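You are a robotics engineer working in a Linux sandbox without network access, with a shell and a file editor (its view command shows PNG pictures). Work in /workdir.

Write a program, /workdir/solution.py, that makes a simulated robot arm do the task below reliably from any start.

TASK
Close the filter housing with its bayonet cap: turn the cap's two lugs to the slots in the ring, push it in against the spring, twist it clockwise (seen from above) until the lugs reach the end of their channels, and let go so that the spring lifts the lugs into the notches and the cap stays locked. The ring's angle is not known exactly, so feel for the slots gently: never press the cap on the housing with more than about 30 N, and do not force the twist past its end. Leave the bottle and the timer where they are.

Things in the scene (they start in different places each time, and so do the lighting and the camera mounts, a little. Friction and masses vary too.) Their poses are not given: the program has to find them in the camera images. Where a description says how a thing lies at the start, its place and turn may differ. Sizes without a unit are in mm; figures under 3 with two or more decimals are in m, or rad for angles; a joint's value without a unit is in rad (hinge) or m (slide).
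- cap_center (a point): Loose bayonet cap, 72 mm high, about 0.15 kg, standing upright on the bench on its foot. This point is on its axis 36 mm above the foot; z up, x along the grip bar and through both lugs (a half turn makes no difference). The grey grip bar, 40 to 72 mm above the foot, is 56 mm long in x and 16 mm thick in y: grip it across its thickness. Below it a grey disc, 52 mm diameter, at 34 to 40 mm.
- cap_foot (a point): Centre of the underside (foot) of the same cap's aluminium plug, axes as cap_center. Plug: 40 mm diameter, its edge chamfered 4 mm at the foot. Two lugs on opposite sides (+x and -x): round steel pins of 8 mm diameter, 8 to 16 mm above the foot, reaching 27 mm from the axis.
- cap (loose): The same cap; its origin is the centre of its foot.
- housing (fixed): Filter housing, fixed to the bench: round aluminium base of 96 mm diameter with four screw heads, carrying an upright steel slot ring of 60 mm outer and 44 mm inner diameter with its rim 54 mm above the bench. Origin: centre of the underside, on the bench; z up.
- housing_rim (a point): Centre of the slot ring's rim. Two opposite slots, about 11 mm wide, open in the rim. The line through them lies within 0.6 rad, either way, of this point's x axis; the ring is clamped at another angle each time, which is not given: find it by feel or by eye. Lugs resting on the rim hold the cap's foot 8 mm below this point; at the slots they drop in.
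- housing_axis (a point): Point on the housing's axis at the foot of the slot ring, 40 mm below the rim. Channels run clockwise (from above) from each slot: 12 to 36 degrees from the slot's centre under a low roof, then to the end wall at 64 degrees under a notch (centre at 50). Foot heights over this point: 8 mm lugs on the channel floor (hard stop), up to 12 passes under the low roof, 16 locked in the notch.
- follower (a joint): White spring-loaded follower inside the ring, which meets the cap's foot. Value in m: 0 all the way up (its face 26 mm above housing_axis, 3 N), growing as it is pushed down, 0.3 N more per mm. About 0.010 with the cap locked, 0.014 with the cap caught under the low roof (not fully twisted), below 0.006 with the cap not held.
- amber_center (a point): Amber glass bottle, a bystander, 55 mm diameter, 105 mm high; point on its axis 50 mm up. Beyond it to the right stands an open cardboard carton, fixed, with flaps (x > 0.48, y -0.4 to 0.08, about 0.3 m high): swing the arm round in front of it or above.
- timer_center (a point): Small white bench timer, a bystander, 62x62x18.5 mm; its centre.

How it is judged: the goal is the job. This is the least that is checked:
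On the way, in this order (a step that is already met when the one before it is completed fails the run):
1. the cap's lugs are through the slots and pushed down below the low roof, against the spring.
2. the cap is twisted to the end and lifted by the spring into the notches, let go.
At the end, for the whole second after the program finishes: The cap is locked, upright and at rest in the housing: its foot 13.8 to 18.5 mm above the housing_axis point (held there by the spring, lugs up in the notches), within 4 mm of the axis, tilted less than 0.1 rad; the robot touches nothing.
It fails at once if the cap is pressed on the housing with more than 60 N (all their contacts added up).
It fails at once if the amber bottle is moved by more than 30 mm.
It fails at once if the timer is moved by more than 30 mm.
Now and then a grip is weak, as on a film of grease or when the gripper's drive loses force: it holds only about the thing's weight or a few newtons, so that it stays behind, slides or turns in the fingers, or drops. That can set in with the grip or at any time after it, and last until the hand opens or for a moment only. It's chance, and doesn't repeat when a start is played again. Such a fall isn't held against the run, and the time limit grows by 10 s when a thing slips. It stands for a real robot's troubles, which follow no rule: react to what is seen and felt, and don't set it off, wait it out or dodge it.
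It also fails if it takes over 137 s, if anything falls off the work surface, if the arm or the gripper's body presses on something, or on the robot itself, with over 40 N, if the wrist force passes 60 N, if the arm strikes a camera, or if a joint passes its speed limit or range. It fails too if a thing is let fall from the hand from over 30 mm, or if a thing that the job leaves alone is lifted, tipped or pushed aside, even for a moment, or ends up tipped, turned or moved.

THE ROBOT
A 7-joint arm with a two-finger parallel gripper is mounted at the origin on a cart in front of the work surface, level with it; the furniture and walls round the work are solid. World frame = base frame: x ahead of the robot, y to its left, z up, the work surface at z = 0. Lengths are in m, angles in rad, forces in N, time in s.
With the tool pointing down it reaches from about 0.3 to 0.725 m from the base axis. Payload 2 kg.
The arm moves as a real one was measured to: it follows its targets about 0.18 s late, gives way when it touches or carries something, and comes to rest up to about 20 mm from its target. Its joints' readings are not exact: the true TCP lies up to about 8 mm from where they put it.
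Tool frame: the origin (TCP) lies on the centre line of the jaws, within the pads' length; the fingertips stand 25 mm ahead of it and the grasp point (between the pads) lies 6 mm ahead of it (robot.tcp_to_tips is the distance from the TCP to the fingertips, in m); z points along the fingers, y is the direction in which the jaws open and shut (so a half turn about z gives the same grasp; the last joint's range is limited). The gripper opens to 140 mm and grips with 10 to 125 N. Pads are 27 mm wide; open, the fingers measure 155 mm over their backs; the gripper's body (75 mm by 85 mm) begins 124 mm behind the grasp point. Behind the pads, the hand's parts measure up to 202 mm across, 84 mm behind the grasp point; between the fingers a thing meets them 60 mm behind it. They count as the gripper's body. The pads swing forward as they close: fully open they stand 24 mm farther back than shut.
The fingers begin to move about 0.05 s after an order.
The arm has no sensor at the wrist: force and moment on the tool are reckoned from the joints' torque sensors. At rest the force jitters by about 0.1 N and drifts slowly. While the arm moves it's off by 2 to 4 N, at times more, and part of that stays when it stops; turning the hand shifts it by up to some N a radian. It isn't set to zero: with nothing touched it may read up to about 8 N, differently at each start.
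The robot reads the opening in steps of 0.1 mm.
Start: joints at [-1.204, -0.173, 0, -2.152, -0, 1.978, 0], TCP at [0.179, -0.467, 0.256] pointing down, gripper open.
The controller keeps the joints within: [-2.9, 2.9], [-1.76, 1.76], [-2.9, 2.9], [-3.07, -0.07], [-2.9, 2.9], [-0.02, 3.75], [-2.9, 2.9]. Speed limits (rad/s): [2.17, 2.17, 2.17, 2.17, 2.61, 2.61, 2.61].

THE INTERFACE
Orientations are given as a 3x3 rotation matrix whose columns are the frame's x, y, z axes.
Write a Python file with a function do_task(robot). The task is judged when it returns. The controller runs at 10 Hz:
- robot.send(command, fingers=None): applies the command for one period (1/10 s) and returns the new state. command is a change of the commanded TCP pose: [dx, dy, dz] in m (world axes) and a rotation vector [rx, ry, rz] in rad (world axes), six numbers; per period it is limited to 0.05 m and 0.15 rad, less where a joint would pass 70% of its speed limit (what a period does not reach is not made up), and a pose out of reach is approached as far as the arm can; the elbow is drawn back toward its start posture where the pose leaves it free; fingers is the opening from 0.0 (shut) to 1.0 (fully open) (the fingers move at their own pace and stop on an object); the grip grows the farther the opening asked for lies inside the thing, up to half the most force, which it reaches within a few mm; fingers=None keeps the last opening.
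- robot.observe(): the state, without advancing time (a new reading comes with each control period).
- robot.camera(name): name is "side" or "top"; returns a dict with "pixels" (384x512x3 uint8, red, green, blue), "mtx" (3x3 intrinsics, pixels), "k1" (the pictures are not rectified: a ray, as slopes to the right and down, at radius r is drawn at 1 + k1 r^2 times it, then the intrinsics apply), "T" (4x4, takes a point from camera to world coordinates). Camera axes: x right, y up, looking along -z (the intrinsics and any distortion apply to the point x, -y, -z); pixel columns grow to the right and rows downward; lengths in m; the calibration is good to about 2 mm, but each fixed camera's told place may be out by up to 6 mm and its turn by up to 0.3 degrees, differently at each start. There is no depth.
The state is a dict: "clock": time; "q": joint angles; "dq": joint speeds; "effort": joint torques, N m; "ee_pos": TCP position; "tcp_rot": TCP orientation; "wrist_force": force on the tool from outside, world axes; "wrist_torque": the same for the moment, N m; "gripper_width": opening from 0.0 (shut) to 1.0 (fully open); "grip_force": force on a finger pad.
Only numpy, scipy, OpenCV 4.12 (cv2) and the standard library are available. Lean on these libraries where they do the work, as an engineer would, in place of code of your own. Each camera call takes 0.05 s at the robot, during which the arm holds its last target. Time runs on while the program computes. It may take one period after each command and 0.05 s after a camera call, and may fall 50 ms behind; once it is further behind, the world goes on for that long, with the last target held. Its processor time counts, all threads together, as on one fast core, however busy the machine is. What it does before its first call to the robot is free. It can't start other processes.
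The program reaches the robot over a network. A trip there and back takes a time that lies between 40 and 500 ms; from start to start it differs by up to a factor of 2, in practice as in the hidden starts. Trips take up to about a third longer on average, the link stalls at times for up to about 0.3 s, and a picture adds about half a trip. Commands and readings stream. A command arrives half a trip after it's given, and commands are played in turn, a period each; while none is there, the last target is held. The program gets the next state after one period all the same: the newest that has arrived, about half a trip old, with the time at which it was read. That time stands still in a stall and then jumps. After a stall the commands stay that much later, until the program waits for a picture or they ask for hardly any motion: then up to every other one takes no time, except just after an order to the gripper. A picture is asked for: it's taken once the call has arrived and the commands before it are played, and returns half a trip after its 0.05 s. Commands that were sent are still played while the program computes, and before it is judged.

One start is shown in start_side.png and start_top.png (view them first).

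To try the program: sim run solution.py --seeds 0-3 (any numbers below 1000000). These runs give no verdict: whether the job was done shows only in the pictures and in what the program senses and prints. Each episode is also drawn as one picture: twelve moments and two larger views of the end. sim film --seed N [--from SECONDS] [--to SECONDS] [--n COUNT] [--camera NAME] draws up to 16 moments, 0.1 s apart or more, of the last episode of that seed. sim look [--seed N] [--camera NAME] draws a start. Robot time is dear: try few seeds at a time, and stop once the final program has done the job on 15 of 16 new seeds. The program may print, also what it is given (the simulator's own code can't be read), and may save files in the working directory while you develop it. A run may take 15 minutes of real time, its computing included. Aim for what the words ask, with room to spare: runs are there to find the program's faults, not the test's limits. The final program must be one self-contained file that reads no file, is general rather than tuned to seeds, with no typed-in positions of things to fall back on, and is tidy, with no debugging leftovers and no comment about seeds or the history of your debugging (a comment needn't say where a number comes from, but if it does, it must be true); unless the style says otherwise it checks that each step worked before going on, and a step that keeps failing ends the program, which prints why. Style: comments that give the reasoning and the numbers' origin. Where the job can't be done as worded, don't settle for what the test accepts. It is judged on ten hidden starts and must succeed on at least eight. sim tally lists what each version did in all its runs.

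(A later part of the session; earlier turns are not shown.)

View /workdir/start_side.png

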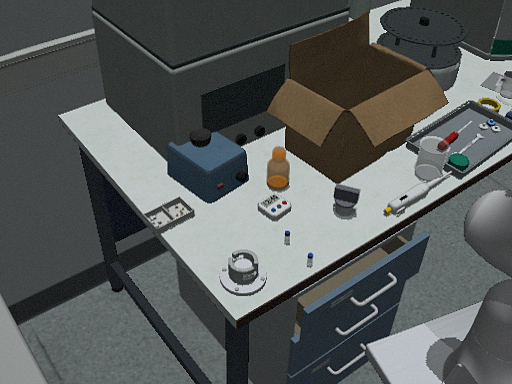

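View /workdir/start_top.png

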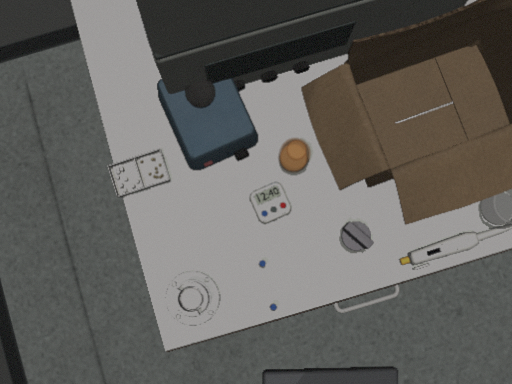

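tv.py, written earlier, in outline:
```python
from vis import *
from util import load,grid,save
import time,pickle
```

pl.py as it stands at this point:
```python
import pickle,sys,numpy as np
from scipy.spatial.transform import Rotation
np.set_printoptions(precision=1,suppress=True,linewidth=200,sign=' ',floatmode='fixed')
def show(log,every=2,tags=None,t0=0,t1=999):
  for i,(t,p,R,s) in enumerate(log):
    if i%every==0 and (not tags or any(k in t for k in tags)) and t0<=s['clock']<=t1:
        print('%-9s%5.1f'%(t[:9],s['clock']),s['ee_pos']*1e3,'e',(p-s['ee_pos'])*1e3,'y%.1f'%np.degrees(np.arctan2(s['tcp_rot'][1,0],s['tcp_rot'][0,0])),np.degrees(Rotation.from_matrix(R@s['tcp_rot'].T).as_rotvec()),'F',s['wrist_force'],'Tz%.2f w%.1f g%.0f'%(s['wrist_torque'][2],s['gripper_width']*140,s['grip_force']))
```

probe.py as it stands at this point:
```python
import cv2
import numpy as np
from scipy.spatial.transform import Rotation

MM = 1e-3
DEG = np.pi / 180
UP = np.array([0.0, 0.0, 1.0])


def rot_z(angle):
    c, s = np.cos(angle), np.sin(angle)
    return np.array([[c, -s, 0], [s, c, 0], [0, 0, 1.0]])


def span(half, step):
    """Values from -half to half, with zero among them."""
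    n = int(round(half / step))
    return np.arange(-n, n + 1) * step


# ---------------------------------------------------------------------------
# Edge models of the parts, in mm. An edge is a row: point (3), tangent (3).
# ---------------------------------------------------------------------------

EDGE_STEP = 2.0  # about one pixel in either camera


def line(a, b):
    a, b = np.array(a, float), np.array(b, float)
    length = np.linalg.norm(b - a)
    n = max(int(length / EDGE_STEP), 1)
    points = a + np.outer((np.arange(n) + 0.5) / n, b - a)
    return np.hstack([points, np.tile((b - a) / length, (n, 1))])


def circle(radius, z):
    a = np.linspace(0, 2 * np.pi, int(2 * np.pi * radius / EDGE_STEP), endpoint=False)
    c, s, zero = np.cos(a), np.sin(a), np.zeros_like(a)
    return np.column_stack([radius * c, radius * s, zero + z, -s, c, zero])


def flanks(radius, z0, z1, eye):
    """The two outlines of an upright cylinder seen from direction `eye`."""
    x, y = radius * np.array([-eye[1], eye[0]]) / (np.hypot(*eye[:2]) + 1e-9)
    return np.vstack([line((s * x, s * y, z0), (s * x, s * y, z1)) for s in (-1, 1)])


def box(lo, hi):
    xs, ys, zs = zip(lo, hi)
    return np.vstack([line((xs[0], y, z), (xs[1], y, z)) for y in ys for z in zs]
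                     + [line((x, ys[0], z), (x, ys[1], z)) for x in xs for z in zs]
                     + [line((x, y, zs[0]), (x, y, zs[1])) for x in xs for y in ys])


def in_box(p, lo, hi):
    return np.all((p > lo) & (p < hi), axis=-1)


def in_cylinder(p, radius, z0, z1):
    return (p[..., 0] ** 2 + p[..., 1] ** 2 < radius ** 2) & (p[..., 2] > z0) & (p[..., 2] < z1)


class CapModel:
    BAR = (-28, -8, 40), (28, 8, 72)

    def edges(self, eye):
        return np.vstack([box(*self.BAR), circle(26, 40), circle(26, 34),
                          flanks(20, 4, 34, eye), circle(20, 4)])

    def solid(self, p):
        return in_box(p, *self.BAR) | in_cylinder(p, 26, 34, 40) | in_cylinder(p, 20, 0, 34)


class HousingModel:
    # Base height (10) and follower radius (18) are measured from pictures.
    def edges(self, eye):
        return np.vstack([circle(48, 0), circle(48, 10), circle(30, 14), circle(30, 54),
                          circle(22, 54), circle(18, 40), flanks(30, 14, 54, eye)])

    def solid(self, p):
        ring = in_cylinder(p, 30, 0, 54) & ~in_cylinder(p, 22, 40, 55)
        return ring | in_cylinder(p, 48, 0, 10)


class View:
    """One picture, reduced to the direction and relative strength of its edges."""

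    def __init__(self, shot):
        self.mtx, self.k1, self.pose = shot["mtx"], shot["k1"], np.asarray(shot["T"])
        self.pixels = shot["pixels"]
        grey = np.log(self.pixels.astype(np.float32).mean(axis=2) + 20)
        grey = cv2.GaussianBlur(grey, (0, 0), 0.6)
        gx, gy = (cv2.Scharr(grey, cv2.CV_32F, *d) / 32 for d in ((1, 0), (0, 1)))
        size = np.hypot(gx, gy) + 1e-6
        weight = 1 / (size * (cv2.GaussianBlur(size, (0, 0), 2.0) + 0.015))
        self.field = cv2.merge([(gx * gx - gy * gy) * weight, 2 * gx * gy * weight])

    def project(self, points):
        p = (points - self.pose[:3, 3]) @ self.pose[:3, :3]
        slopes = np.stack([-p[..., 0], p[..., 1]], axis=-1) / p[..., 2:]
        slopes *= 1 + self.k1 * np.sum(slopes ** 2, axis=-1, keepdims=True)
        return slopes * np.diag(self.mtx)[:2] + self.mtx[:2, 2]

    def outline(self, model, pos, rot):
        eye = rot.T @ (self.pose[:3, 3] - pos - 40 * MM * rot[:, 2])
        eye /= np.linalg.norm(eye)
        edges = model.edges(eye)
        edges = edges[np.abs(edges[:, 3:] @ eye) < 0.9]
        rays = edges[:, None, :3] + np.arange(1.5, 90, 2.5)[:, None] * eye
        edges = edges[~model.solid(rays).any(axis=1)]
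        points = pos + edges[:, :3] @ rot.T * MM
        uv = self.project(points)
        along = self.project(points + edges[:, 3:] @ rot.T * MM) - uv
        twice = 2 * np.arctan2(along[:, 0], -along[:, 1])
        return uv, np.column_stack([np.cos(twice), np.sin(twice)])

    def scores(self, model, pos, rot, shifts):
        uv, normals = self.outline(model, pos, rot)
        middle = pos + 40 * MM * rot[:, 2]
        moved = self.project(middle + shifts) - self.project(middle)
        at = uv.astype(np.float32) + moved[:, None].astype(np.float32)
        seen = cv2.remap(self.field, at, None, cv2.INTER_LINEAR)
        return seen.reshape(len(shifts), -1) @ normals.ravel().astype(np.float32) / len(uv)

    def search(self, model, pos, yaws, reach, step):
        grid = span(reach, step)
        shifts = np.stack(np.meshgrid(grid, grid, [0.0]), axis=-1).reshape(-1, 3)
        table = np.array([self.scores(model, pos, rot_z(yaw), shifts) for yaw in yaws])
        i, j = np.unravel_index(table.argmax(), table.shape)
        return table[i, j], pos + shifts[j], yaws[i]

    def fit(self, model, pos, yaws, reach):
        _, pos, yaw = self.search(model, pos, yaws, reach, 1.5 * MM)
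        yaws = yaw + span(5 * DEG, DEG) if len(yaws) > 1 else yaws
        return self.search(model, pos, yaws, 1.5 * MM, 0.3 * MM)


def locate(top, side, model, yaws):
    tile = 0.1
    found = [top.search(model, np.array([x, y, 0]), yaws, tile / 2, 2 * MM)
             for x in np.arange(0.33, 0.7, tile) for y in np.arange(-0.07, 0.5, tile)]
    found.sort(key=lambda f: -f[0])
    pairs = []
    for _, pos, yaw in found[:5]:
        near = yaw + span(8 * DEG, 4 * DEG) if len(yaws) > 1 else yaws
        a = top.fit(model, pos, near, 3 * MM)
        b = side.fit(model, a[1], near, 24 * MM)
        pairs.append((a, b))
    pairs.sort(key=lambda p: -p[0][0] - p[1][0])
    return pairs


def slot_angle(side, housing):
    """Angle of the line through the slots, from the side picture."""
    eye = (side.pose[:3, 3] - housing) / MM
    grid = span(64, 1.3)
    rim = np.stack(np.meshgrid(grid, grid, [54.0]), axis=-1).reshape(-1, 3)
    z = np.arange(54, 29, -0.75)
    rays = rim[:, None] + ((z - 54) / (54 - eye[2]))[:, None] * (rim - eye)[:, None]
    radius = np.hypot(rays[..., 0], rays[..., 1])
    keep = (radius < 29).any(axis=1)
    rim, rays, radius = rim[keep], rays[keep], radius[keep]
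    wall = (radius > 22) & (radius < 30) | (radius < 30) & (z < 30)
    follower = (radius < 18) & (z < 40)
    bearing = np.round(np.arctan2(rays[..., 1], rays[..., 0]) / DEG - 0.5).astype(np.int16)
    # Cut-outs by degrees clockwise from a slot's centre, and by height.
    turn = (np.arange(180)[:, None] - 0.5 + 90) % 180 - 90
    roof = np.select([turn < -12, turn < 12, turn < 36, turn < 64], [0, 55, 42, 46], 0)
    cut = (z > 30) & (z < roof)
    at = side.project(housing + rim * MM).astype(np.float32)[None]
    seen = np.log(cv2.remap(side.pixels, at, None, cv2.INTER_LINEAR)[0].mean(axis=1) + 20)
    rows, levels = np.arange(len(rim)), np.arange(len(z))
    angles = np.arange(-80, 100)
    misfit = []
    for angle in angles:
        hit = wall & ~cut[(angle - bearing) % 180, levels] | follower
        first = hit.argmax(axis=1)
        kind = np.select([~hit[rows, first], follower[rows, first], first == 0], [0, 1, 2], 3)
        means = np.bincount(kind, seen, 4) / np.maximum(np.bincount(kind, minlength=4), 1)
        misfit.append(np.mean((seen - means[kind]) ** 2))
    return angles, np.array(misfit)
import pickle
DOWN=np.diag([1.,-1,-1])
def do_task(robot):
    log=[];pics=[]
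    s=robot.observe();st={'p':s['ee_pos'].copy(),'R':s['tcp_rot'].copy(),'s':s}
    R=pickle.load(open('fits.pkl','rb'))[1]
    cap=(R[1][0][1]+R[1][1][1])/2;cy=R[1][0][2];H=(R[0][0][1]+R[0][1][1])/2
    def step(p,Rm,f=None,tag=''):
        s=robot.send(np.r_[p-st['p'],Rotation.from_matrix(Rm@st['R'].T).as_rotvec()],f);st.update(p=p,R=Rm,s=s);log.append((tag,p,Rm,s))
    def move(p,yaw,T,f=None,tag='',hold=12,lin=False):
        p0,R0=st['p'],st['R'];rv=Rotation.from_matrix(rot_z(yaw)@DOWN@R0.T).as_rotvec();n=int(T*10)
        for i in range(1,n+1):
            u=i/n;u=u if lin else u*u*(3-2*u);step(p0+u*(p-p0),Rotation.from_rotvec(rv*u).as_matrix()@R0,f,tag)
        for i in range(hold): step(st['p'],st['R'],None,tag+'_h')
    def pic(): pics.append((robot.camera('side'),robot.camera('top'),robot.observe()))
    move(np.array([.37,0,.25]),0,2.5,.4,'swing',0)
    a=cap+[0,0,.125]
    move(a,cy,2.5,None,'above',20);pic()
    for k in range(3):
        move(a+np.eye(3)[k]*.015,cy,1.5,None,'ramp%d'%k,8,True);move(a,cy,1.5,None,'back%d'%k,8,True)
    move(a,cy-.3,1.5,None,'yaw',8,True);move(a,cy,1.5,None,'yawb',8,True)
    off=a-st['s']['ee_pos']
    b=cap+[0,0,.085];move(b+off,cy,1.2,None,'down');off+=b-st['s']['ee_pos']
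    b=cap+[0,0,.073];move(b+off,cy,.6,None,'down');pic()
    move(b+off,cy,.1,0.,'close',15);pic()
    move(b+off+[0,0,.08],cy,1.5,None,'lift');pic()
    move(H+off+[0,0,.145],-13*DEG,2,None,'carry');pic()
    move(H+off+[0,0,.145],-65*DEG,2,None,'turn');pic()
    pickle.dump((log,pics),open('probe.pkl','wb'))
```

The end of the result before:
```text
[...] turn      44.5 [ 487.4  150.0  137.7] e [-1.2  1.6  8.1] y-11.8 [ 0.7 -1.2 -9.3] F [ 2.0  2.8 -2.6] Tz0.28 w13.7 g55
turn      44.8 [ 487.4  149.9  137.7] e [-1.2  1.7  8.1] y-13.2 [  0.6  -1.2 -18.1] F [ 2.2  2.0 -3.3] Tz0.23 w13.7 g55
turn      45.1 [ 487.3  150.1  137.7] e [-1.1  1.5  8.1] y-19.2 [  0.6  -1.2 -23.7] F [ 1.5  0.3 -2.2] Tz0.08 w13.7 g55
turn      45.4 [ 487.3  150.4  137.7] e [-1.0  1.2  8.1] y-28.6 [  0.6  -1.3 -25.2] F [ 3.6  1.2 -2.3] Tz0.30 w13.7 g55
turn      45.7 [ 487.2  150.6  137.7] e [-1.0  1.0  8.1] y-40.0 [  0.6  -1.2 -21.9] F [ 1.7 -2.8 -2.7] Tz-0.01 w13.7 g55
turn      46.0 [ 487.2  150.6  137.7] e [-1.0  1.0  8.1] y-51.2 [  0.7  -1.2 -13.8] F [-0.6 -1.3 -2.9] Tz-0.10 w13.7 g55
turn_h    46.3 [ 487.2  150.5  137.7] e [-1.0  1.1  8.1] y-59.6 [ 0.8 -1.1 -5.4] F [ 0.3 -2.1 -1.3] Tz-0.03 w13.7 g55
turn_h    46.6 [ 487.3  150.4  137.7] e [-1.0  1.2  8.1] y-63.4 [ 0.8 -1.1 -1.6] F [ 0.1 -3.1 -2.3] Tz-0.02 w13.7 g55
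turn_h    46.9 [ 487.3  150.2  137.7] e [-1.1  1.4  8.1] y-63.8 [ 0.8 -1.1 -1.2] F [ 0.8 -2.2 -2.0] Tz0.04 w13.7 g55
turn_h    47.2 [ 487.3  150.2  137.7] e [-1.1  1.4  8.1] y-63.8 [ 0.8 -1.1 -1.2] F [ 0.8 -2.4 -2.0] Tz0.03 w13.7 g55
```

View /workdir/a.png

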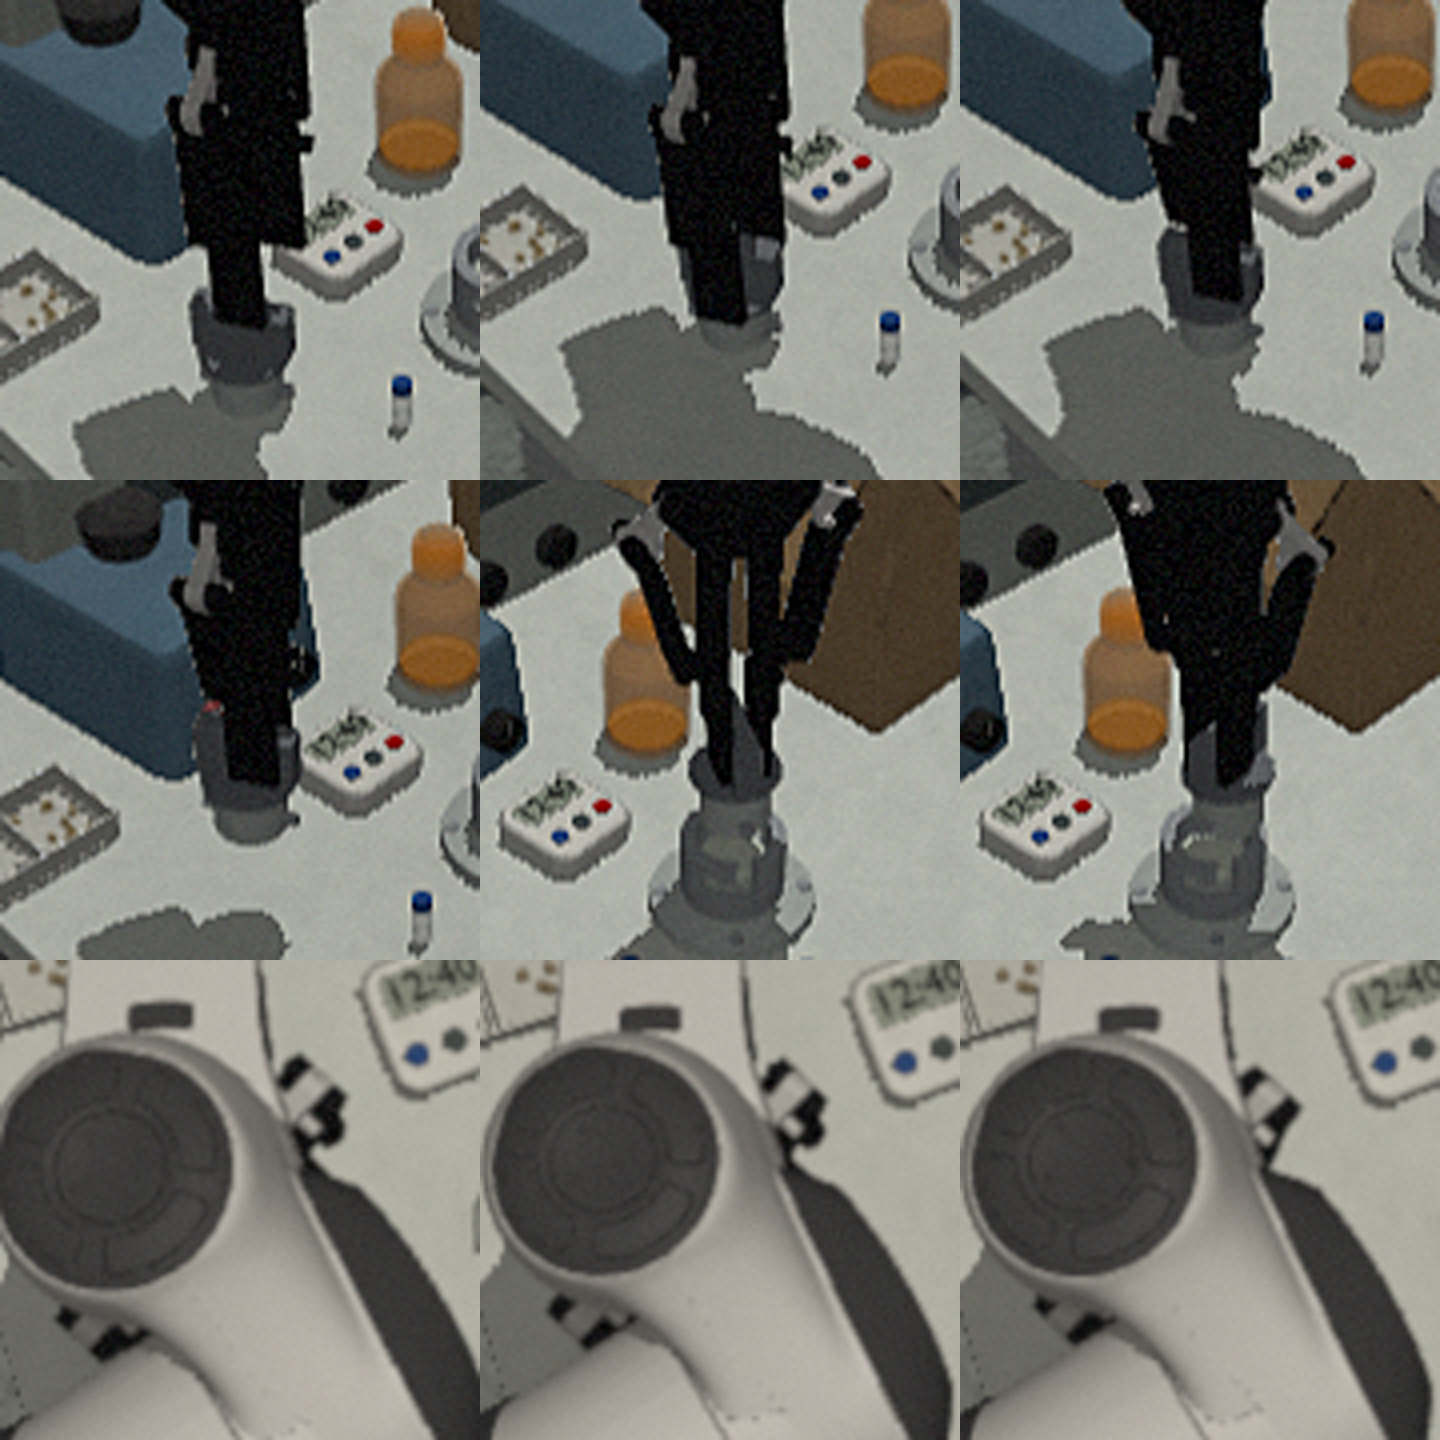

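```bash
cd /workdir; cat > kin.py <<'E'
import numpy as np
DH=[(0,.333,0),(0,0,-90),(0,.316,90),(.0825,0,90),(-.0825,.384,-90),(0,0,90),(.088,.107,90)]
def jac(q,tcp):
    R=np.eye(3);p=np.zeros(3);C=[]
    for (a,d,al),t in zip(DH,q):
        al=np.radians(al);p=p+a*R[:,0]
        R=R@np.array([[1,0,0],[0,np.cos(al),-np.sin(al)],[0,np.sin(al),np.cos(al)]])@np.array([[np.cos(t),-np.sin(t),0],[np.sin(t),np.cos(t),0],[0,0,1]])
        p=p+d*R[:,2];C.append(np.r_[np.cross(R[:,2],tcp-p),R[:,2]])
    return np.array(C).T,R.T@(tcp-p)
E
cat > t4.py <<'E'
from tv import *
from kin import jac
np.set_printoptions(precision=2,suppress=True,linewidth=220,sign=' ',floatmode='fixed')
log,pics=pickle.load(open('probe.pkl','rb'))
prev=log[0][3]['q']
for i,(t,p,R,s) in enumerate(log):
    if t.endswith('_h') and (i==len(log)-1 or log[i+1][0]!=t):
        s=log[min(i+3,len(log)-1)][3];J,o=jac(s['q'],s['ee_pos']);e=np.r_[p-s['ee_pos'],Rotation.from_matrix(R@s['tcp_rot'].T).as_rotvec()]
        dq=np.linalg.pinv(J)@e;tau=np.array([40,30,50,25,35,25,10])*dq+J.T@(np.array([400]*3+[15]*3)*e)
        print('%-8s'%t,np.degrees(s['q']-prev),'tau',tau,'e7 %.3f'%s['effort'][6]);prev=s['q']
print(o,s['q'])
print(np.array([l[3]['effort'][6] for l in log if l[0][:3] in('yaw','tur')]))
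class Pads:
    def __init__(s,w,t=7.5,h=13.5): s.b=[((-h,w/2,0),(h,w/2+t,35)),((-h,-w/2-t,0),(h,-w/2,35))]
    def edges(s,eye): return np.vstack([box(*b) for b in s.b])
    def solid(s,p): return in_box(p,*s.b[0])|in_box(p,*s.b[1])
L=[]
for sd,tp,s in pics:
    v=View(sd);v.pixels=(255*(v.pixels/255)**.5).astype(np.uint8);R=s['tcp_rot'];y=np.arctan2(R[1,0],R[0,0]);tip=s['ee_pos']+.025*R[:,2]
    L.append(draw(v,[(Pads(max(16,s['gripper_width']*140)),tip,y)],10))
save('a.png',grid(L,3))
E
python3 t4.py
```

View /workdir/a.png

```text
above_h  [ 91.65  21.22   9.10   5.17  -3.30  15.63 -12.49] tau [ 0.67 -1.43  1.16  2.76  0.76  1.01 -0.47] e7 -0.063
ramp0_h  [ 3.70  1.46 -4.57  2.26  1.02  0.00 -1.46] tau [ 0.65 -0.65  1.14  2.37  0.75  0.27 -0.48] e7 -0.218
back0_h  [ 2.60  0.00 -1.97 -0.27  0.69  0.00 -0.09] tau [ 0.56 -1.50  1.01 -0.35  0.80 -0.54 -0.32] e7 -0.051
ramp1_h  [ 1.84  0.00 -0.72 -0.00  0.36 -0.00 -0.00] tau [ 0.57 -1.55  0.81  2.06  0.84  0.27  0.11] e7 0.478
back1_h  [ 0.13 -0.00 -1.18 -0.00  0.03  0.00 -0.00] tau [ 0.31 -1.55  0.80 -0.31  0.79 -0.53 -0.41] e7 0.047
ramp2_h  [ 0.00 -1.33 -0.00 -0.00 -0.00 -0.80  0.00] tau [ 0.36 -1.94  0.82  0.37  0.84 -1.11 -0.43] e7 -0.276
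back2_h  [-0.00  0.19 -0.00 -0.67  0.01 -0.00 -0.00] tau [ 0.36 -0.35  0.81  0.43  0.80  0.54 -0.42] e7 -0.114
yaw_h    [ 0.60 -0.00 -0.91  0.00  0.60 -0.00 14.55] tau [ 0.48 -0.36  0.56  0.44  0.99  0.53  0.52] e7 0.885
yawb_h   [  0.05  -0.00   0.17  -0.00   0.00   0.00 -14.61] tau [ 0.33 -0.36  0.68  0.44  0.36  0.54 -0.53] e7 -0.296
down_h   [ 0.00  3.72 -0.00 -1.24 -0.00  4.73 -0.03] tau [ 0.51 -0.67  0.97  0.70  0.36  0.83 -0.49] e7 -0.248
down_h   [-0.00  1.16 -0.00 -0.25 -0.00  1.42 -0.00] tau [ 0.70 -0.69  1.21  0.76  0.38  0.84 -0.47] e7 -0.033
close_h  [-0.00 -0.02  0.05 -0.00  0.00  0.07 -0.01] tau [ 0.56 -0.54  1.05  0.59  0.35  0.71 -0.45] e7 -0.070
lift_h   [ 0.00 -6.00 -0.00  2.58  0.00 -7.78  0.00] tau [ 0.73 -2.95  1.04  2.34  0.50 -0.55 -0.49] e7 -0.171
carry_h  [ -9.51 -10.51  -4.70 -14.17   0.01   2.10  43.63] tau [ 0.08 -2.90  0.08  1.08  0.67  0.81  0.48] e7 0.793
turn_h   [-2.78 -0.00  2.81 -0.00  0.00  0.00 52.01] tau [ 0.01 -2.89  0.01  1.08  0.73  0.81  0.47] e7 0.530
[-0.00 -0.00  0.22] [ 0.34 -0.00 -0.03 -2.27 -0.01  2.25  1.42]
[-0.15 -0.11 -0.11 -0.16 -0.14  0.12  0.51  0.86  0.91  0.95  1.07  0.91  0.88  0.89  0.88  0.96  0.87  0.79  0.79  0.89  0.76  0.85  0.87  0.89  0.90  0.88  0.91  0.88  0.61  0.15 -0.16 -0.17 -0.10 -0.15 -0.12 -0.15
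 -0.16 -0.12 -0.12 -0.24 -0.29 -0.16 -0.21 -0.20 -0.23 -0.26  0.78  0.79  0.79  0.74  0.79  0.79  0.81  0.79  0.74  0.75  0.64  0.71  0.86  0.86  0.76  0.60  0.52  0.62  0.56  0.45  0.54  0.42  0.46  0.50  0.45  0.47
  0.48  0.56  0.59  0.54  0.52  0.53]
```

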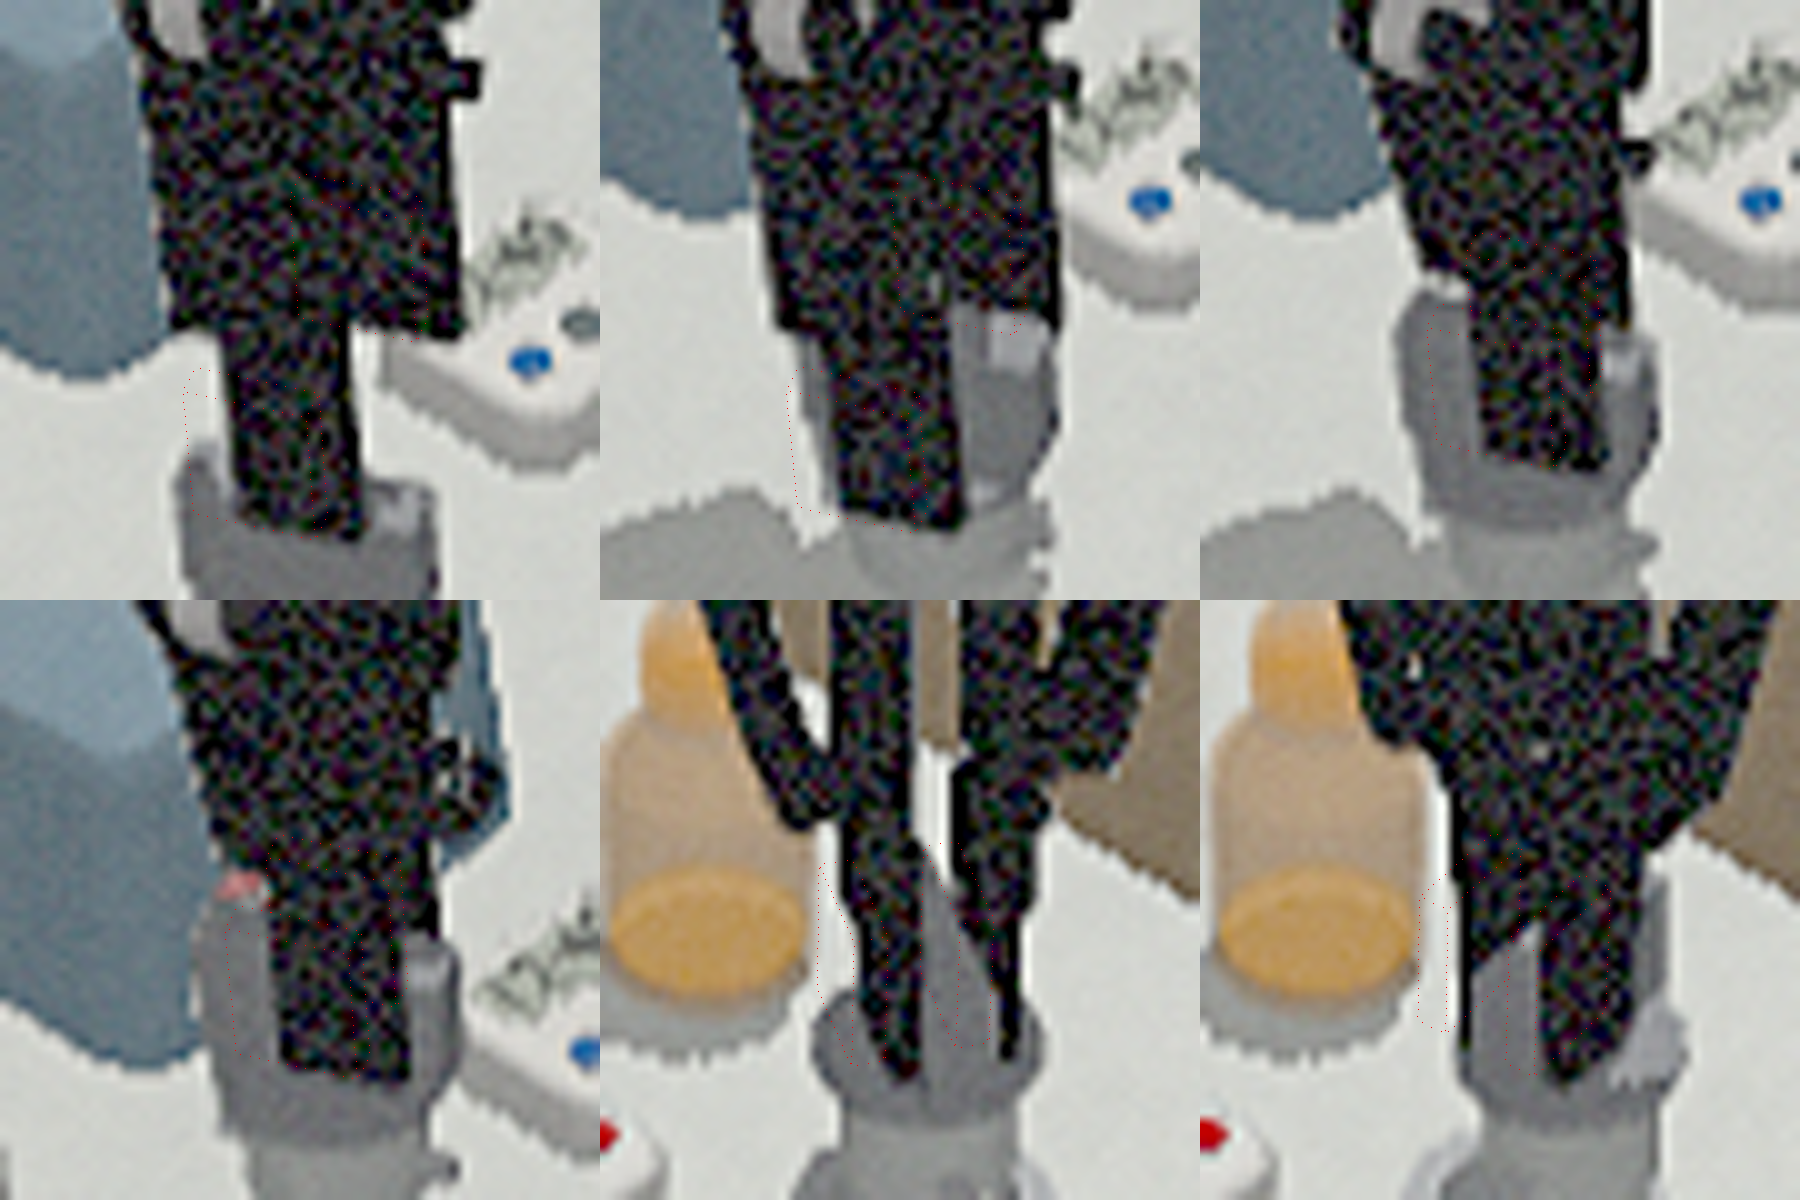

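```bash
cd /workdir; python3 - <<'E'
s=open('probe.py').read()
s=s[:s.index("    move(a,cy,2.5,None,'above',20)")].replace("'rb'))[1]","'rb'))[4]")+'''    move(a,cy,2.5,.3,'above',15)
    rad=np.r_[a[:2],0]/np.hypot(*a[:2]);tan=np.cross(UP,rad)
    for name,fn in (('sq',lambda i:(rad+tan)*.005*(-1)**i),('ci',lambda i:.005*(rad*np.cos(i*np.pi/2)+tan*np.sin(i*np.pi/2)))):
        for d in ([0,0,0],[3,0,0],[0,0,0],[0,3,0],[0,0,0],[0,0,3],[0,0,0]):
            for i in range(16):
                p=a+np.array(d)*MM;step(p+fn(i),st['R'],None,name+''.join(map(str,d)));log[-1]=(log[-1][0],p)+log[-1][2:]
    move(a,cy,.1,None,'rest',8)
    off=a-st['s']['ee_pos']
    move(cap+off+[0,0,.08],cy,1.2,None,'down',0)
    move(cap+off+[0,0,.042],cy,3,None,'touch',8,True)
    move(cap+off+[0,0,.075],cy,2,None,'up',8,True)
    pickle.dump((log,pics),open('probe2.pkl','wb'))
'''
open('probe2.py','w').write(s)
E
sim run probe2.py --seeds 4; python3 -c "
from pl import *
log,pics=pickle.load(open('probe2.pkl','rb'));show(log[60:],3)"
```

```text
seed 4: ran (39.12 s)
  peaks (forces smoothed over 0.04 s; joint_speed as a share of its limit): {'wrist_N': 13.51, 'joint_speed': 0.26}
seed 4 drawn, picture: /workdir/pics/film_32_4.png
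1 run
above_h    6.0 [ 477.8  162.8  122.9] e [ 9.3 -0.5  2.1] y43.6 [-0.4 -0.6  1.4] F [ 1.6  0.4 -0.6] Tz0.09 w42.0 g0
above_h    6.3 [ 477.8  162.8  122.9] e [ 9.3 -0.5  2.1] y43.6 [-0.4 -0.6  1.4] F [ 1.9  0.4 -0.8] Tz0.10 w42.0 g0
sq000      6.6 [ 477.8  162.8  122.9] e [ 9.3 -0.5  2.1] y43.6 [-0.4 -0.6  1.4] F [ 1.7  0.3 -0.5] Tz0.10 w42.0 g0
sq000      6.9 [ 477.8  162.8  122.9] e [ 9.3 -0.5  2.1] y43.6 [-0.4 -0.6  1.4] F [ 1.9  0.2 -0.6] Tz0.10 w42.0 g0
sq000      7.1 [ 478.8  164.8  123.4] e [ 8.3 -2.5  1.6] y43.8 [-0.5 -0.5  1.2] F [ 1.6  0.5 -0.4] Tz0.09 w42.0 g0
sq000      7.4 [ 480.2  163.3  123.4] e [ 6.9 -1.0  1.6] y43.8 [-0.5 -0.5  1.2] F [ 3.4  0.7 -0.7] Tz0.16 w42.0 g0
sq000      7.7 [ 480.4  163.4  123.4] e [ 6.7 -1.1  1.6] y43.8 [-0.5 -0.5  1.2] F [ 2.6 -0.0 -2.6] Tz0.15 w42.0 g0
sq300      8.0 [ 480.7  163.7  123.4] e [ 9.4 -1.4  1.6] y43.8 [-0.5 -0.5  1.2] F [ 4.2  1.9 -2.5] Tz0.20 w42.0 g0
sq300      8.3 [ 480.7  163.9  123.4] e [ 9.4 -1.6  1.6] y43.9 [-0.5 -0.5  1.1] F [ 3.5  2.8 -1.7] Tz0.19 w42.0 g0
sq300      8.7 [ 481.8  163.9  123.5] e [ 8.3 -1.6  1.5] y43.8 [-0.5 -0.5  1.2] F [ 4.1  0.6 -1.9] Tz0.20 w42.0 g0
sq300      9.0 [ 482.7  163.0  123.3] e [ 7.4 -0.7  1.7] y43.8 [-0.5 -0.5  1.2] F [ 2.7 -2.1 -1.7] Tz0.17 w42.0 g0
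sq300      9.2 [ 483.3  163.8  123.3] e [ 6.8 -1.5  1.7] y43.8 [-0.6 -0.4  1.2] F [ 3.0 -0.5 -0.2] Tz0.15 w42.0 g0
sq300      9.6 [ 483.7  163.4  123.3] e [ 6.4 -1.1  1.7] y43.8 [-0.6 -0.4  1.2] F [ 2.6 -1.9  0.2] Tz0.15 w42.0 g0
sq000      9.8 [ 483.9  164.0  123.3] e [ 3.2 -1.7  1.7] y43.9 [-0.6 -0.4  1.1] F [ 3.6 -1.3 -0.6] Tz0.22 w42.0 g0
sq000     10.1 [ 484.2  163.7  123.3] e [ 2.9 -1.4  1.7] y43.8 [-0.6 -0.4  1.2] F [ 2.8 -0.8 -0.4] Tz0.14 w42.0 g0
sq000     10.5 [ 483.7  164.9  123.2] e [ 3.4 -2.6  1.8] y44.0 [-0.6 -0.4  1.0] F [ 1.3 -0.7  0.6] Tz0.10 w42.0 g0
sq000     10.7 [ 483.7  164.4  123.1] e [ 3.4 -2.1  1.9] y43.9 [-0.6 -0.4  1.1] F [ 1.1 -0.4 -0.8] Tz0.05 w42.0 g0
sq000     11.1 [ 483.6  164.7  123.0] e [ 3.5 -2.4  2.0] y44.0 [-0.6 -0.5  1.0] F [ 1.7  0.6 -0.2] Tz0.11 w42.0 g0
sq030     11.3 [ 483.6  164.3  123.0] e [ 3.5  1.0  2.0] y43.9 [-0.5 -0.5  1.1] F [ 1.0  0.6  0.3] Tz0.04 w42.0 g0
sq030     11.6 [ 483.5  164.5  122.9] e [ 3.6  0.8  2.1] y44.0 [-0.5 -0.5  1.0] F [ 2.2  1.3 -0.7] Tz0.09 w42.0 g0
sq030     11.9 [ 482.9  166.2  122.9] e [ 4.2 -0.9  2.1] y44.1 [-0.5 -0.5  0.9] F [ 3.0  0.3 -0.3] Tz0.17 w42.0 g0
sq030     12.2 [ 482.6  167.2  122.9] e [ 4.5 -1.9  2.1] y44.3 [-0.5 -0.5  0.7] F [ 3.4  1.6 -1.0] Tz0.17 w42.0 g0
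sq030     12.6 [ 482.8  166.6  122.9] e [ 4.3 -1.3  2.1] y44.2 [-0.5 -0.5  0.8] F [ 3.2  1.0 -0.8] Tz0.15 w42.0 g0
sq000     12.9 [ 482.7  167.1  122.9] e [ 4.4 -4.8  2.1] y44.3 [-0.5 -0.5  0.7] F [ 2.7  1.1 -0.5] Tz0.15 w42.0 g0
sq000     13.2 [ 482.8  166.6  122.9] e [ 4.3 -4.3  2.1] y44.2 [-0.5 -0.5  0.8] F [ 2.1  1.0  0.1] Tz0.07 w42.0 g0
sq000     13.4 [ 482.9  166.3  122.9] e [ 4.2 -4.0  2.1] y44.2 [-0.5 -0.5  0.8] F [ 2.4  2.0  0.6] Tz0.11 w42.0 g0
sq000     13.8 [ 483.6  164.2  122.9] e [ 3.5 -1.9  2.1] y43.9 [-0.5 -0.5  1.1] F [ 2.8  1.1 -0.2] Tz0.12 w42.0 g0
sq000     14.1 [ 483.4  164.6  122.8] e [ 3.7 -2.3  2.2] y44.0 [-0.5 -0.5  1.0] F [ 3.1  1.3  0.4] Tz0.17 w42.0 g0
sq000     14.3 [ 483.5  164.2  122.8] e [ 3.6 -1.9  2.2] y43.9 [-0.5 -0.5  1.1] F [ 2.9  1.1 -0.6] Tz0.12 w42.0 g0
sq003     14.6 [ 483.4  164.6  122.8] e [ 3.7 -2.3  5.2] y44.0 [-0.5 -0.5  1.0] F [ 3.1  1.8  0.1] Tz0.15 w42.0 g0
sq003     15.0 [ 483.5  164.2  122.8] e [ 3.6 -1.9  5.2] y43.9 [-0.5 -0.5  1.1] F [ 3.7 -0.4 -0.4] Tz0.18 w42.0 g0
sq003     15.3 [ 483.6  164.8  123.0] e [ 3.5 -2.5  5.0] y44.0 [-0.5 -0.5  1.0] F [ 3.7 -0.5 -1.4] Tz0.23 w42.0 g0
sq003     15.6 [ 483.9  164.4  123.1] e [ 3.2 -2.1  4.9] y43.9 [-0.5 -0.4  1.1] F [ 3.5 -1.4 -0.8] Tz0.19 w42.0 g0
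sq003     15.9 [ 483.9  164.9  123.3] e [ 3.2 -2.6  4.7] y44.0 [-0.5 -0.4  1.0] F [ 2.2 -0.3  0.4] Tz0.15 w42.0 g0
sq000     16.1 [ 484.1  164.6  123.4] e [ 3.0 -2.3  1.6] y43.9 [-0.5 -0.4  1.1] F [ 1.8 -0.9 -0.4] Tz0.12 w42.0 g0
sq000     16.5 [ 484.1  165.0  123.5] e [ 3.0 -2.7  1.5] y44.0 [-0.6 -0.4  1.0] F [ 0.8 -0.6 -0.3] Tz0.08 w42.0 g0
sq000     16.8 [ 484.2  164.6  123.4] e [ 2.9 -2.3  1.6] y43.9 [-0.5 -0.4  1.1] F [ 1.7 -0.9 -0.7] Tz0.10 w42.0 g0
sq000     17.1 [ 484.0  164.9  123.3] e [ 3.1 -2.6  1.7] y44.0 [-0.5 -0.4  1.0] F [ 0.9  0.0 -0.6] Tz0.07 w42.0 g0
sq000     17.4 [ 483.9  164.5  123.2] e [ 3.2 -2.2  1.8] y43.9 [-0.5 -0.4  1.1] F [ 1.3 -0.6 -0.4] Tz0.06 w42.0 g0
ci000     17.6 [ 483.8  164.8  123.1] e [ 3.3 -2.5  1.9] y44.0 [-0.5 -0.4  1.0] F [ 1.9  0.7 -0.6] Tz0.12 w42.0 g0
ci000     18.0 [ 483.8  164.5  123.0] e [ 3.3 -2.2  2.0] y43.9 [-0.5 -0.4  1.1] F [ 2.6  0.2 -0.5] Tz0.13 w42.0 g0
ci000     18.3 [ 483.8  164.4  122.9] e [ 3.3 -2.1  2.1] y43.9 [-0.5 -0.5  1.1] F [ 3.1 -0.6 -0.4] Tz0.15 w42.0 g0
ci000     18.6 [ 483.7  164.4  122.9] e [ 3.4 -2.1  2.1] y43.9 [-0.5 -0.5  1.1] F [ 3.4 -1.6 -0.5] Tz0.19 w42.0 g0
ci000     18.9 [ 483.5  164.8  122.8] e [ 3.6 -2.5  2.2] y44.0 [-0.5 -0.5  1.0] F [ 2.8 -0.9 -0.4] Tz0.18 w42.0 g0
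ci000     19.1 [ 483.5  164.8  122.8] e [ 3.6 -2.5  2.2] y44.0 [-0.5 -0.5  1.0] F [ 2.8 -0.7 -0.3] Tz0.17 w42.0 g0
ci300     19.4 [ 483.6  164.4  122.8] e [ 6.5 -2.1  2.2] y43.9 [-0.5 -0.5  1.1] F [ 2.6 -0.8 -0.3] Tz0.16 w42.0 g0
ci300     19.7 [ 483.5  164.4  122.8] e [ 6.6 -2.1  2.2] y43.9 [-0.5 -0.5  1.1] F [ 2.5  0.0 -0.3] Tz0.11 w42.0 g0
ci300     20.0 [ 483.9  164.6  122.9] e [ 6.2 -2.3  2.1] y44.0 [-0.5 -0.5  1.0] F [ 2.0  0.9 -0.6] Tz0.11 w42.0 g0
ci300     20.4 [ 484.3  164.4  123.0] e [ 5.8 -2.1  2.0] y43.9 [-0.5 -0.4  1.1] F [ 1.8  1.2 -0.3] Tz0.10 w42.0 g0
ci300     20.6 [ 484.6  163.9  123.0] e [ 5.5 -1.6  2.0] y43.9 [-0.5 -0.4  1.1] F [ 2.4  1.2 -0.2] Tz0.13 w42.0 g0
ci000     20.9 [ 484.6  164.3  123.1] e [ 2.5 -2.0  1.9] y43.9 [-0.5 -0.4  1.1] F [ 1.5  0.9 -0.2] Tz0.08 w42.0 g0
ci000     21.2 [ 484.7  164.4  123.1] e [ 2.4 -2.1  1.9] y43.9 [-0.5 -0.4  1.1] F [ 0.5  0.5 -0.0] Tz0.02 w42.0 g0
ci000     21.6 [ 484.5  164.9  123.1] e [ 2.6 -2.6  1.9] y44.0 [-0.5 -0.4  1.0] F [-0.2  1.4  0.2] Tz-0.02 w42.0 g0
ci000     21.9 [ 484.4  164.5  122.8] e [ 2.7 -2.2  2.2] y43.9 [-0.5 -0.4  1.1] F [ 0.5  1.6  1.0] Tz-0.02 w42.0 g0
ci000     22.1 [ 484.1  164.7  122.7] e [ 3.0 -2.4  2.3] y44.0 [-0.5 -0.5  1.0] F [ 1.3  1.5  0.7] Tz0.05 w42.0 g0
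ci030     22.5 [ 483.9  165.0  122.6] e [ 3.2  0.3  2.4] y44.0 [-0.5 -0.5  1.0] F [ 1.4  2.0  0.6] Tz0.05 w42.0 g0
ci030     22.8 [ 483.8  165.0  122.6] e [ 3.3  0.3  2.4] y44.0 [-0.5 -0.5  1.0] F [ 1.2  1.8  0.0] Tz0.07 w42.0 g0
ci030     23.0 [ 483.8  164.8  122.5] e [ 3.3  0.5  2.5] y44.0 [-0.5 -0.5  1.0] F [ 2.4  1.3  0.4] Tz0.10 w42.0 g0
ci030     23.3 [ 483.2  166.7  122.5] e [ 3.9 -1.4  2.5] y44.2 [-0.5 -0.5  0.8] F [ 0.8  0.1  1.1] Tz0.05 w42.0 g0
ci030     23.6 [ 483.0  167.2  122.5] e [ 4.1 -1.9  2.5] y44.3 [-0.5 -0.5  0.7] F [ 1.3 -0.3  0.4] Tz0.08 w42.0 g0
ci030     23.9 [ 483.1  167.0  122.5] e [ 4.0 -1.7  2.5] y44.2 [-0.5 -0.5  0.8] F [ 1.0 -0.4  0.8] Tz0.04 w42.0 g0
ci000     24.2 [ 483.1  166.9  122.5] e [ 4.0 -4.6  2.5] y44.2 [-0.5 -0.5  0.8] F [ 0.4 -0.7  0.7] Tz0.03 w42.0 g0
ci000     24.5 [ 483.1  167.0  122.5] e [ 4.0 -4.7  2.5] y44.2 [-0.5 -0.5  0.8] F [ 0.5  0.0  0.4] Tz0.03 w42.0 g0
ci000     24.9 [ 483.2  166.4  122.5] e [ 3.9 -4.1  2.5] y44.2 [-0.5 -0.5  0.8] F [ 0.6  0.4  0.3] Tz0.06 w42.0 g0
ci000     25.1 [ 483.5  165.5  122.5] e [ 3.6 -3.2  2.5] y44.1 [-0.5 -0.5  0.9] F [ 0.7  1.0 -0.2] Tz0.04 w42.0 g0
ci000     25.4 [ 483.7  164.9  122.4] e [ 3.4 -2.6  2.6] y44.0 [-0.5 -0.5  1.0] F [ 0.4 -0.1 -0.3] Tz0.03 w42.0 g0
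ci003     25.8 [ 483.7  164.8  122.4] e [ 3.4 -2.5  5.6] y44.0 [-0.5 -0.5  1.0] F [ 1.5 -0.4 -0.1] Tz0.10 w42.0 g0
ci003     26.0 [ 483.5  165.2  122.4] e [ 3.6 -2.9  5.6] y44.0 [-0.5 -0.5  1.0] F [ 1.4  0.9  0.2] Tz0.08 w42.0 g0
ci003     26.3 [ 483.9  164.9  122.6] e [ 3.2 -2.6  5.4] y44.0 [-0.5 -0.5  1.0] F [ 2.4  0.6 -0.7] Tz0.12 w42.0 g0
ci003     26.7 [ 484.2  164.9  122.8] e [ 2.9 -2.6  5.2] y44.0 [-0.5 -0.4  1.0] F [ 1.4  0.6 -0.7] Tz0.05 w42.0 g0
ci003     26.9 [ 484.2  165.0  122.8] e [ 2.9 -2.7  5.2] y44.0 [-0.5 -0.4  1.0] F [ 1.1  1.3 -0.9] Tz0.04 w42.0 g0
ci000     27.3 [ 484.2  165.4  122.9] e [ 2.9 -3.1  2.1] y44.0 [-0.5 -0.4  1.0] F [ 1.5  1.6  0.1] Tz0.08 w42.0 g0
ci000     27.6 [ 484.3  165.4  123.0] e [ 2.8 -3.1  2.0] y44.0 [-0.5 -0.4  1.0] F [ 1.8  1.8  0.7] Tz0.08 w42.0 g0
ci000     27.9 [ 484.4  165.0  123.0] e [ 2.7 -2.7  2.0] y44.0 [-0.5 -0.4  1.0] F [ 2.2  0.8  0.0] Tz0.10 w42.0 g0
ci000     28.1 [ 484.2  164.9  122.8] e [ 2.9 -2.6  2.2] y44.0 [-0.5 -0.4  1.0] F [ 1.5  0.5 -1.0] Tz0.07 w42.0 g0
ci000     28.4 [ 483.9  165.3  122.7] e [ 3.2 -3.0  2.3] y44.0 [-0.5 -0.5  1.0] F [ 1.6 -0.5 -0.2] Tz0.11 w42.0 g0
ci000     28.8 [ 483.9  165.2  122.7] e [ 3.2 -2.9  2.3] y44.0 [-0.5 -0.5  1.0] F [ 1.6 -0.3  0.0] Tz0.11 w42.0 g0
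rest_h    29.0 [ 483.9  164.8  122.6] e [ 3.2 -2.5  2.4] y44.0 [-0.5 -0.5  1.0] F [ 1.2  0.0  0.4] Tz0.07 w42.0 g0
rest_h    29.3 [ 483.8  165.0  122.5] e [ 3.3 -2.7  2.5] y44.0 [-0.5 -0.5  1.0] F [ 1.5 -0.2 -0.6] Tz0.08 w42.0 g0
rest_h    29.6 [ 483.9  164.7  122.5] e [ 3.2 -2.4  2.5] y44.0 [-0.5 -0.5  1.0] F [ 0.7 -0.0 -1.0] Tz0.05 w42.0 g0
down      30.0 [ 483.9  164.7  122.5] e [ 3.7 -2.8 -4.2] y44.0 [-0.5 -0.5  1.0] F [ 0.7 -0.2 -1.1] Tz0.05 w42.0 g0
down      30.2 [ 483.9  164.7  122.5] e [  4.9  -3.7 -18.8] y44.0 [-0.5 -0.5  1.0] F [ 0.7 -0.2 -1.3] Tz0.05 w42.0 g0
down      30.5 [ 483.6  164.6  119.3] e [  6.2  -4.4 -30.1] y44.0 [-0.5 -0.6  1.0] F [ 1.1  1.4 -1.2] Tz0.03 w42.0 g0
down      30.9 [ 484.7  164.8  102.5] e [  5.6  -4.9 -20.0] y44.0 [-0.4 -0.7  1.1] F [ 1.4  1.2 -1.0] Tz0.06 w42.0 g0
touch     31.2 [ 485.5  164.9   87.5] e [ 4.8 -5.0 -8.8] y43.9 [-0.4 -0.8  1.1] F [ 2.0 -0.9 -2.1] Tz0.11 w42.0 g0
touch     31.4 [ 486.0  164.9   81.9] e [ 4.3 -5.0 -7.0] y43.9 [-0.3 -0.8  1.1] F [ 1.5 -1.0 -1.0] Tz0.11 w42.0 g0
touch     31.7 [ 486.1  164.9   79.6] e [ 4.2 -5.0 -8.6] y43.9 [-0.3 -0.8  1.1] F [ 1.3 -1.6 -0.8] Tz0.11 w42.0 g0
touch     32.0 [ 486.1  164.8   75.3] e [ 4.3 -4.9 -8.0] y43.9 [-0.3 -0.8  1.1] F [ 1.1 -1.8  0.3] Tz0.10 w42.0 g0
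touch     32.4 [ 486.1  164.7   71.4] e [ 4.2 -4.9 -7.9] y43.9 [-0.3 -0.7  1.1] F [ 0.2 -0.7 -2.2] Tz0.01 w42.0 g0
touch     32.6 [ 486.2  164.7   67.7] e [ 4.2 -4.8 -8.0] y43.9 [-0.3 -0.7  1.1] F [ 0.3  0.3 -1.5] Tz0.01 w42.0 g0
touch     32.9 [ 486.9  164.7   67.3] e [  3.4  -4.8 -11.5] y43.9 [-0.4 -0.6  1.1] F [-0.5 -0.6  2.1] Tz0.00 w42.0 g2
touch     33.2 [ 487.6  164.6   67.2] e [  2.7  -4.7 -15.1] y43.8 [-0.4 -0.5  1.2] F [-1.1 -0.8  4.5] Tz-0.01 w42.0 g3
touch     33.5 [ 488.3  164.7   67.1] e [  2.1  -4.8 -18.8] y43.8 [-0.5 -0.3  1.2] F [-1.0 -0.7  6.7] Tz0.01 w42.0 g4
touch     33.8 [ 489.0  164.9   67.0] e [  1.3  -5.0 -22.5] y43.8 [-0.5 -0.1  1.2] F [-1.0 -1.4  8.9] Tz0.03 w42.0 g5
touch_h   34.1 [ 489.9  164.9   66.9] e [  0.5  -5.1 -22.4] y43.8 [-0.6  0.1  1.2] F [-1.2 -1.6 11.2] Tz0.05 w42.0 g6
touch_h   34.4 [ 490.4  164.9   66.8] e [ -0.1  -5.0 -22.3] y43.8 [-0.6  0.2  1.2] F [-1.7 -1.4 12.1] Tz-0.00 w42.0 g7
up        34.7 [ 490.6  164.8   66.8] e [ -0.3  -5.0 -20.6] y43.8 [-0.6  0.2  1.2] F [-1.8 -1.3 12.1] Tz0.00 w42.0 g7
up        35.0 [ 490.6  164.8   66.8] e [ -0.3  -5.0 -15.7] y43.8 [-0.6  0.2  1.2] F [-1.7 -1.5 12.2] Tz0.00 w42.0 g7
up        35.3 [ 490.6  164.8   66.8] e [ -0.3  -5.0 -10.7] y43.8 [-0.6  0.2  1.2] F [-1.7 -1.5 12.0] Tz0.01 w42.0 g7
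up        35.6 [ 490.6  164.8   66.8] e [-0.3 -5.0 -5.8] y43.8 [-0.6  0.2  1.2] F [-1.7 -1.4 11.6] Tz0.00 w42.0 g6
up        36.0 [ 490.7  164.8   66.9] e [-0.3 -5.0 -1.0] y43.8 [-0.6  0.3  1.2] F [-1.6 -1.0  8.9] Tz-0.00 w42.0 g5
up        36.2 [ 490.7  164.9   67.0] e [-0.4 -5.0  3.9] y43.8 [-0.6  0.3  1.2] F [-1.0 -0.6  6.1] Tz0.03 w42.0 g4
up        36.5 [ 490.8  164.9   67.1] e [-0.4 -5.0  8.7] y43.8 [-0.6  0.3  1.2] F [-0.6 -0.2  3.4] Tz0.03 w42.0 g2
up_h      36.9 [ 490.8  164.9   67.2] e [-0.5 -5.0 10.3] y43.8 [-0.6  0.3  1.2] F [ 0.6  0.3 -0.1] Tz0.05 w42.0 g1
up_h      37.1 [ 490.6  164.8   67.3] e [-0.3 -5.0 10.1] y43.8 [-0.6  0.3  1.2] F [ 1.5  0.1 -2.1] Tz0.07 w42.0 g0
up_h      37.3 [ 490.4  164.8   68.1] e [-0.0 -4.9  9.4] y43.8 [-0.6  0.2  1.2] F [ 1.3  0.0 -2.2] Tz0.08 w42.0 g0
```

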